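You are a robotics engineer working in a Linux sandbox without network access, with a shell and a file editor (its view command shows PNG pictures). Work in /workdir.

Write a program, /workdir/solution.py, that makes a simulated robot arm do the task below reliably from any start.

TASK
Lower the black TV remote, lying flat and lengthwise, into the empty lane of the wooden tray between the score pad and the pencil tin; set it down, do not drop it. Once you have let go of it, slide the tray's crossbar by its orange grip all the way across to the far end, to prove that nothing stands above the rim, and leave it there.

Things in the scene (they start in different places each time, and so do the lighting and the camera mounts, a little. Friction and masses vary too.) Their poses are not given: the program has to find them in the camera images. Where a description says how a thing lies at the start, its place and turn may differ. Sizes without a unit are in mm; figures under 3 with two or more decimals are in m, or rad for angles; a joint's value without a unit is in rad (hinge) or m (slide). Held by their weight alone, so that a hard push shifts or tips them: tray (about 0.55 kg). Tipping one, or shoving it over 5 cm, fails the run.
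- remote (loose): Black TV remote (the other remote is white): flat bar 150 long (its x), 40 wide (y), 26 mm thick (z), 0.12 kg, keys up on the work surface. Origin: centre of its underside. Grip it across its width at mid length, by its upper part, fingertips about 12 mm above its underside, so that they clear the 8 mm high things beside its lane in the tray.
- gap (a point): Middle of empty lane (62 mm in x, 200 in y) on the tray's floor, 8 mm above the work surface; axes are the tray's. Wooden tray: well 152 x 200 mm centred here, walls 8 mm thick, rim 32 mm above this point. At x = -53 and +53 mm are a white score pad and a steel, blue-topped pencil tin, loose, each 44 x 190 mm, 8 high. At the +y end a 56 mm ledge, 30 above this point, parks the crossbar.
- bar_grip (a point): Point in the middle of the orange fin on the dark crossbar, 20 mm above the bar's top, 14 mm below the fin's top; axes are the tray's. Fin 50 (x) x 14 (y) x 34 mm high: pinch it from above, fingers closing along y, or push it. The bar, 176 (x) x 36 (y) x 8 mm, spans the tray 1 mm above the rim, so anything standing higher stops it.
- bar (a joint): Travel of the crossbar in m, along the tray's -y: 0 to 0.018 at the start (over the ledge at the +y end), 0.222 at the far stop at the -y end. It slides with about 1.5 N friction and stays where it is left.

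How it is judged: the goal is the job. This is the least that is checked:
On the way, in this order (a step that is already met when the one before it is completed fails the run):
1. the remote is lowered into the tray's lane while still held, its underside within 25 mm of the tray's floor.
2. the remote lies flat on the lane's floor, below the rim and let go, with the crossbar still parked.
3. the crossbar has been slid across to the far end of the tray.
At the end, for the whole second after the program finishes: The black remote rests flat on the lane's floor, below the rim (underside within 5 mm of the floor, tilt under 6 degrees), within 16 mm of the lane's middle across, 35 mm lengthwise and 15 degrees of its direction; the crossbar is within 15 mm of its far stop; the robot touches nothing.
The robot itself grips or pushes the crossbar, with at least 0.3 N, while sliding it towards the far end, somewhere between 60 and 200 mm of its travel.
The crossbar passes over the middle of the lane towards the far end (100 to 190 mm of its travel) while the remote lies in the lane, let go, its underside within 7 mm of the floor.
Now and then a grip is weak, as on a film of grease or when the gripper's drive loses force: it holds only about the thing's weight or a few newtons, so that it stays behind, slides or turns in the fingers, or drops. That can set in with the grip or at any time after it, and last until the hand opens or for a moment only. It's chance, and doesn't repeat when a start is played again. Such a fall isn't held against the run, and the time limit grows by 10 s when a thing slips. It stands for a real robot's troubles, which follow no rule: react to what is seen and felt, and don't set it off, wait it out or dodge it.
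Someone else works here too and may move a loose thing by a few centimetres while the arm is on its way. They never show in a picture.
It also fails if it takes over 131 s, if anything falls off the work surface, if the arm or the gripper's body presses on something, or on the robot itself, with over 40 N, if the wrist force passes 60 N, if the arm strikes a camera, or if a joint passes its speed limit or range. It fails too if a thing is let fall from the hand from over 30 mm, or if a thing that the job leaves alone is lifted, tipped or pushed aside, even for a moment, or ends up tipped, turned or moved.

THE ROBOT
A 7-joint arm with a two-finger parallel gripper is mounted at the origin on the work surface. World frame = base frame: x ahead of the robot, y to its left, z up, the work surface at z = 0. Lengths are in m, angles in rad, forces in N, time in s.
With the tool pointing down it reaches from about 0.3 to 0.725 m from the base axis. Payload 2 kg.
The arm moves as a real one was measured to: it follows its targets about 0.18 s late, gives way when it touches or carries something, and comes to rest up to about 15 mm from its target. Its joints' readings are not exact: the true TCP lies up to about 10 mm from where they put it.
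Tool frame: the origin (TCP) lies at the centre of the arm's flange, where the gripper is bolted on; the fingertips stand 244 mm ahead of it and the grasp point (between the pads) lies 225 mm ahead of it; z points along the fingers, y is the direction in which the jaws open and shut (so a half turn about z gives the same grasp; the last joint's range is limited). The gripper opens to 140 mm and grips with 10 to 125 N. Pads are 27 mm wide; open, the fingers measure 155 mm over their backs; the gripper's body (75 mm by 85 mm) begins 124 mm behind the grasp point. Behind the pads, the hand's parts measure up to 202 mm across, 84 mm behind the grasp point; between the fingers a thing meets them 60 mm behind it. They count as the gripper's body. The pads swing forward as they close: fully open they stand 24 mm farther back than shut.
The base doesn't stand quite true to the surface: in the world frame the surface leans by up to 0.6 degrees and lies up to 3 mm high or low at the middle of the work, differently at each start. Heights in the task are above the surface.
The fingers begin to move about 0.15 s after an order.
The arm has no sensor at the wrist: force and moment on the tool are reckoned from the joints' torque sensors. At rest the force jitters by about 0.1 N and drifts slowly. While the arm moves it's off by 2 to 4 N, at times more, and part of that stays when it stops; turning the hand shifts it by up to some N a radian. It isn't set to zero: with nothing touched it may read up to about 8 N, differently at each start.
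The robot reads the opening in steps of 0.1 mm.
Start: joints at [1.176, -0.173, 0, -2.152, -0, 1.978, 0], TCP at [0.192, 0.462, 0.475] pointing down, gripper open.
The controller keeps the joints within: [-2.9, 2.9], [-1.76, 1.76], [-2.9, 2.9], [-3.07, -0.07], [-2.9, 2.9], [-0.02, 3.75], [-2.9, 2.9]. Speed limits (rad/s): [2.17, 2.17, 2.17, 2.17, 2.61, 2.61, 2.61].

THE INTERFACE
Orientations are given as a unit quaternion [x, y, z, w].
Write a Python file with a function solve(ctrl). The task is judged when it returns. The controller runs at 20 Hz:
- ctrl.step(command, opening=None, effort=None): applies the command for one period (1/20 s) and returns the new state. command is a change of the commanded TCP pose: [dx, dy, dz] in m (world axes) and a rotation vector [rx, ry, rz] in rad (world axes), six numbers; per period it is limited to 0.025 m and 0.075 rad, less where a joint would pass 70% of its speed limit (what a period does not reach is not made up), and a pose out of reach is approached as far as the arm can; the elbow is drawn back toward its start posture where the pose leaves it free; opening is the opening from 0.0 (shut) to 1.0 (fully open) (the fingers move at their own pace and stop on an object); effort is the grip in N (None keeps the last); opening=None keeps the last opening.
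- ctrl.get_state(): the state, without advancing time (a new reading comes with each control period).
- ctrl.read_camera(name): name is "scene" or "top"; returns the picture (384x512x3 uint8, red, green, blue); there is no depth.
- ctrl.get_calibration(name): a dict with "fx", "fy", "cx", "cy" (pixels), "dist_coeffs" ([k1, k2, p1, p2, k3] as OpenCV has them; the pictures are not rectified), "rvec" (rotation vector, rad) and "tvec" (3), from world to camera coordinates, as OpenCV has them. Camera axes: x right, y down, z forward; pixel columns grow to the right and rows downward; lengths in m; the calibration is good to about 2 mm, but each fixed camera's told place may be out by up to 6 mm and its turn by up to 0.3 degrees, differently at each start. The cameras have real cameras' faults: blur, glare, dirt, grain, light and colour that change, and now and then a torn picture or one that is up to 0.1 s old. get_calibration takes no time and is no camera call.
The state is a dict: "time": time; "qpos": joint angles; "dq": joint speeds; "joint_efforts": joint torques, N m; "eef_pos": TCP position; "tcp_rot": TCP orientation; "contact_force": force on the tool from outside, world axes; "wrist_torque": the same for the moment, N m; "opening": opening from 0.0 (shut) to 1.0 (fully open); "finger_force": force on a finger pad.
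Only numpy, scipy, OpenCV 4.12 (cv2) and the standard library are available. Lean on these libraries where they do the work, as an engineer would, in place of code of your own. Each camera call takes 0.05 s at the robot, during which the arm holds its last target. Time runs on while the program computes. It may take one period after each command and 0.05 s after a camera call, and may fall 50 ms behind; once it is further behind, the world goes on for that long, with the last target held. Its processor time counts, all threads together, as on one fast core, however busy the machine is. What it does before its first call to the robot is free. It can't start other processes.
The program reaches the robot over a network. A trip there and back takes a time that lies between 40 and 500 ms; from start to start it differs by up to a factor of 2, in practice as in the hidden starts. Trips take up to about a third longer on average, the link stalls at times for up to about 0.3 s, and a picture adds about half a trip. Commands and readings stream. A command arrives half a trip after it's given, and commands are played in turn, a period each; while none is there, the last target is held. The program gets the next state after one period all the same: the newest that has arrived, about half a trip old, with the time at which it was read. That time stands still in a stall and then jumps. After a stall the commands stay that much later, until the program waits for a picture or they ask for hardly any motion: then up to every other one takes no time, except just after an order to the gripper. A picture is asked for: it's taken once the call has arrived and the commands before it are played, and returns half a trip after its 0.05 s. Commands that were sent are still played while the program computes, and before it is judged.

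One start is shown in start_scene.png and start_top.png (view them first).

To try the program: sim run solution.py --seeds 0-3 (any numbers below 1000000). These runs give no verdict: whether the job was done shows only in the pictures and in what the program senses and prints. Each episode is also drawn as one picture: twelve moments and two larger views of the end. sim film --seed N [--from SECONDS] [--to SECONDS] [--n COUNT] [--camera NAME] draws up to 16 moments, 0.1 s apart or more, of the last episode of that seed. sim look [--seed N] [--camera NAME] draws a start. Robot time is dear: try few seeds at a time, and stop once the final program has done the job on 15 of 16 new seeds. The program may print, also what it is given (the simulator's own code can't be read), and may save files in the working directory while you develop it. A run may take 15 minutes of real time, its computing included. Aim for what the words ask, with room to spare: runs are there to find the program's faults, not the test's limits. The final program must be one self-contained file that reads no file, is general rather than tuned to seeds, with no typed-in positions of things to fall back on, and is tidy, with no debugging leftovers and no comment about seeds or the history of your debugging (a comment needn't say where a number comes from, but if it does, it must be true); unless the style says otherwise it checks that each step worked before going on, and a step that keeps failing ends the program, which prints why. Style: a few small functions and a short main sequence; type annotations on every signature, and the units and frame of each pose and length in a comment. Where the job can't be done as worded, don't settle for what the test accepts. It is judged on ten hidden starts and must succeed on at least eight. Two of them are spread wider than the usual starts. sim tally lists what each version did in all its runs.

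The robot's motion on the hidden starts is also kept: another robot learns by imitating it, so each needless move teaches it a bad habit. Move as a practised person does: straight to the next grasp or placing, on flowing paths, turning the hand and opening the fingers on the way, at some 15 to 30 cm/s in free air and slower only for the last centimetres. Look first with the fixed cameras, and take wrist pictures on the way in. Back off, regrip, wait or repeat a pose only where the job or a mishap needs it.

View /workdir/start_scene.png

View /workdir/start_top.png

```bash
cd /workdir; ls -la; sim --help; sim run --help; sim look --help; sim film --help; nproc; python3 -V
```

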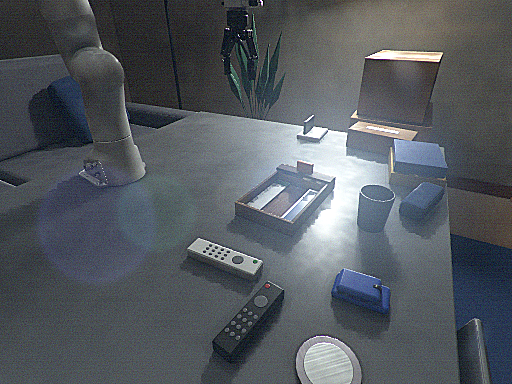

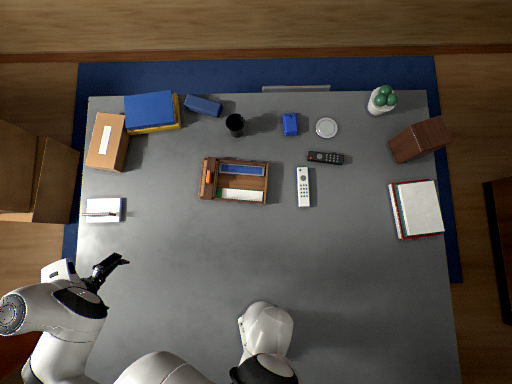

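```text
total 744
drwxr-xr-x  3 agent agent   4096 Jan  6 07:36 .
drwxr-xr-x 23 root  root    4096 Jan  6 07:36 ..
drwxr-xr-x  2 agent agent   4096 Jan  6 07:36 pics
-rw-r--r--  1 agent agent 439346 Jan  1  1970 start_scene.png
-rw-r--r--  1 agent agent 303596 Jan  1  1970 start_top.png
usage: sim [-h] {run,look,film,tally} ...

positional arguments:
  {run,look,film,tally}

options:
  -h, --help            show this help message and exit
usage: sim run [-h] [--seeds SEEDS] [--film] program

positional arguments:
  program

options:
  -h, --help     show this help message and exit
  --seeds SEEDS
  --film
usage: sim look [-h] [--seed SEED] [--camera CAMERA]

options:
  -h, --help       show this help message and exit
  --seed SEED
  --camera CAMERA
usage: sim film [-h] [--seed SEED] [--from START] [--to STOP] [--n N]
                [--camera CAMERA]

options:
  -h, --help       show this help message and exit
  --seed SEED
  --from START
  --to STOP
  --n N
  --camera CAMERA
4
Python 3.13.15
```

```bash
cd /workdir; sim look --seed 1; sim look --seed 2 --camera top; ls -la pics; sim tally; python3 -c "import matplotlib" ; pip list 2>/dev/null
```

```text
picture: /workdir/pics/look_1.png
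picture: /workdir/pics/look_2.png
total 768
drwxr-xr-x 2 agent agent   4096 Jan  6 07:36 .
drwxr-xr-x 3 agent agent   4096 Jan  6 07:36 ..
-rw-r--r-- 1 agent agent 347467 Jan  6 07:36 look_1.png
-rw-r--r-- 1 agent agent 427463 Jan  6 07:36 look_2.png
no runs yet
Traceback (most recent call last):
  File "<string>", line 1, in <module>
    import matplotlib
ModuleNotFoundError: No module named 'matplotlib'
```

View /workdir/pics/look_1.png

View /workdir/pics/look_2.png

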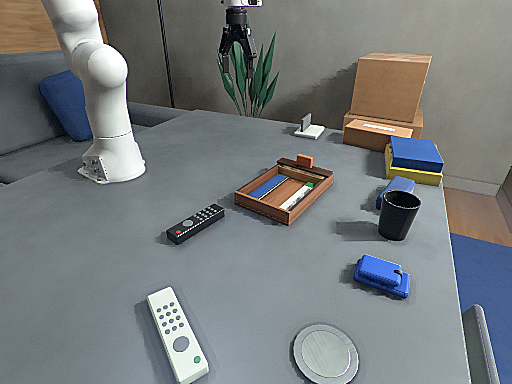

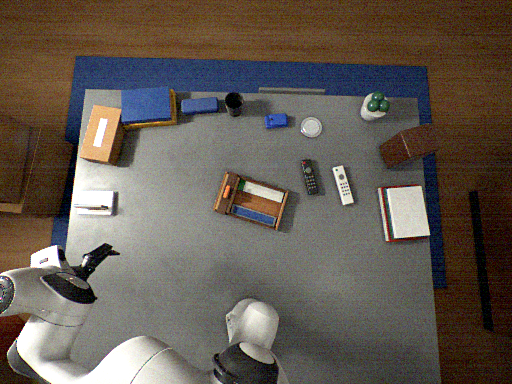

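```bash
cd /workdir; mkdir -p data; cat > cap.py <<'E'
import numpy as np, pickle, os, time
def solve(ctrl):
    s=ctrl.get_state()
    d={'state':s,'cal':{n:ctrl.get_calibration(n) for n in('scene','top')},'img':{'scene':[],'top':[]}}
    ts=[]
    for i in range(3):
        for n in('scene','top'):
            d['img'][n].append(ctrl.read_camera(n)); ts.append(ctrl.get_state()['time'])
    print(ts)
    k=len(os.listdir('/workdir/data'))
    if k==0: print(s,d['cal'])
    print('saved',k)
    pickle.dump(d,open(f'/workdir/data/{k}.pkl','wb'))
E
time sim run cap.py --seeds 0-1; ls data
```

```text
seed 0: ran (5.21 s)
  peaks (forces smoothed over 0.04 s; joint_speed as a share of its limit): {'wrist_N': 0.04, 'joint_speed': 0.0}
  printed:
    [0.475, 1.175, 1.8083, 2.4, 3.0583, 3.6583]
    saved 1
seed 1: ran (4.48 s)
  peaks (forces smoothed over 0.04 s; joint_speed as a share of its limit): {'wrist_N': 0.04, 'joint_speed': 0.0}
  printed:
    [0.3583, 0.925, 1.4583, 2.0083, 2.4917, 2.9917]
    {'time': 0.0, 'qpos': array([ 1.17600268e+00, -1.74057955e-01,  2.83830766e-06, -2.15066319e+00,
            4.07819203e-06,  1.97811312e+00, -6.12429579e-06]), 'dq': array([-0.00158639, -0.00036512,  0.00192241,  0.00164379,  0.00097236,
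            0.001277  ,  0.00082416]), 'joint_efforts': array([  0.59306992, -25.41146326,   0.41479799,  24.97130909,
             0.67937132,   3.13649953,  -0.03431663]), 'eef_pos': array([0.19233431, 0.46160354, 0.47589046]), 'tcp_rot': array([ 8.32048733e-01,  5.54702026e-01,  6.26415754e-04, -4.19563392e-04]), 'contact_force': array([-0.12057944, -3.5347051 , -1.04570765]), 'wrist_torque': array([-0.16048354,  0.05192617, -0.17340609]), 'finger_force': 0.0, 'opening': 1.0} {'scene': {'fx': 292.944, 'fy': 292.98400000000004, 'cx': 257.092, 'cy': 187.996, 'dist_coeffs': array([-0.03299,  0.0374 ,  0.00034, -0.00014, -0.01302]), 'rvec': array([ 2.04659965,  0.46794548, -0.27221819]), 'tvec': array([-0.44484965, -0.05429594,  0.96247343])}, 'top': {'fx': 292.944, 'fy': 292.98400000000004, 'cx': 257.092, 'cy': 187.996, 'dist_coeffs': array([-0.03299,  0.0374 ,  0.00034, -0.00014, -0.01302]), 'rvec': array([ 2.11002984, -2.15312256,  0.17977455]), 'tvec': array([0.00260027, 0.50765439, 1.14878564])}}
    saved 0
2 run
0.pkl
1.pkl

real	0m6.024s
user	0m0.031s
sys	0m0.004s
```

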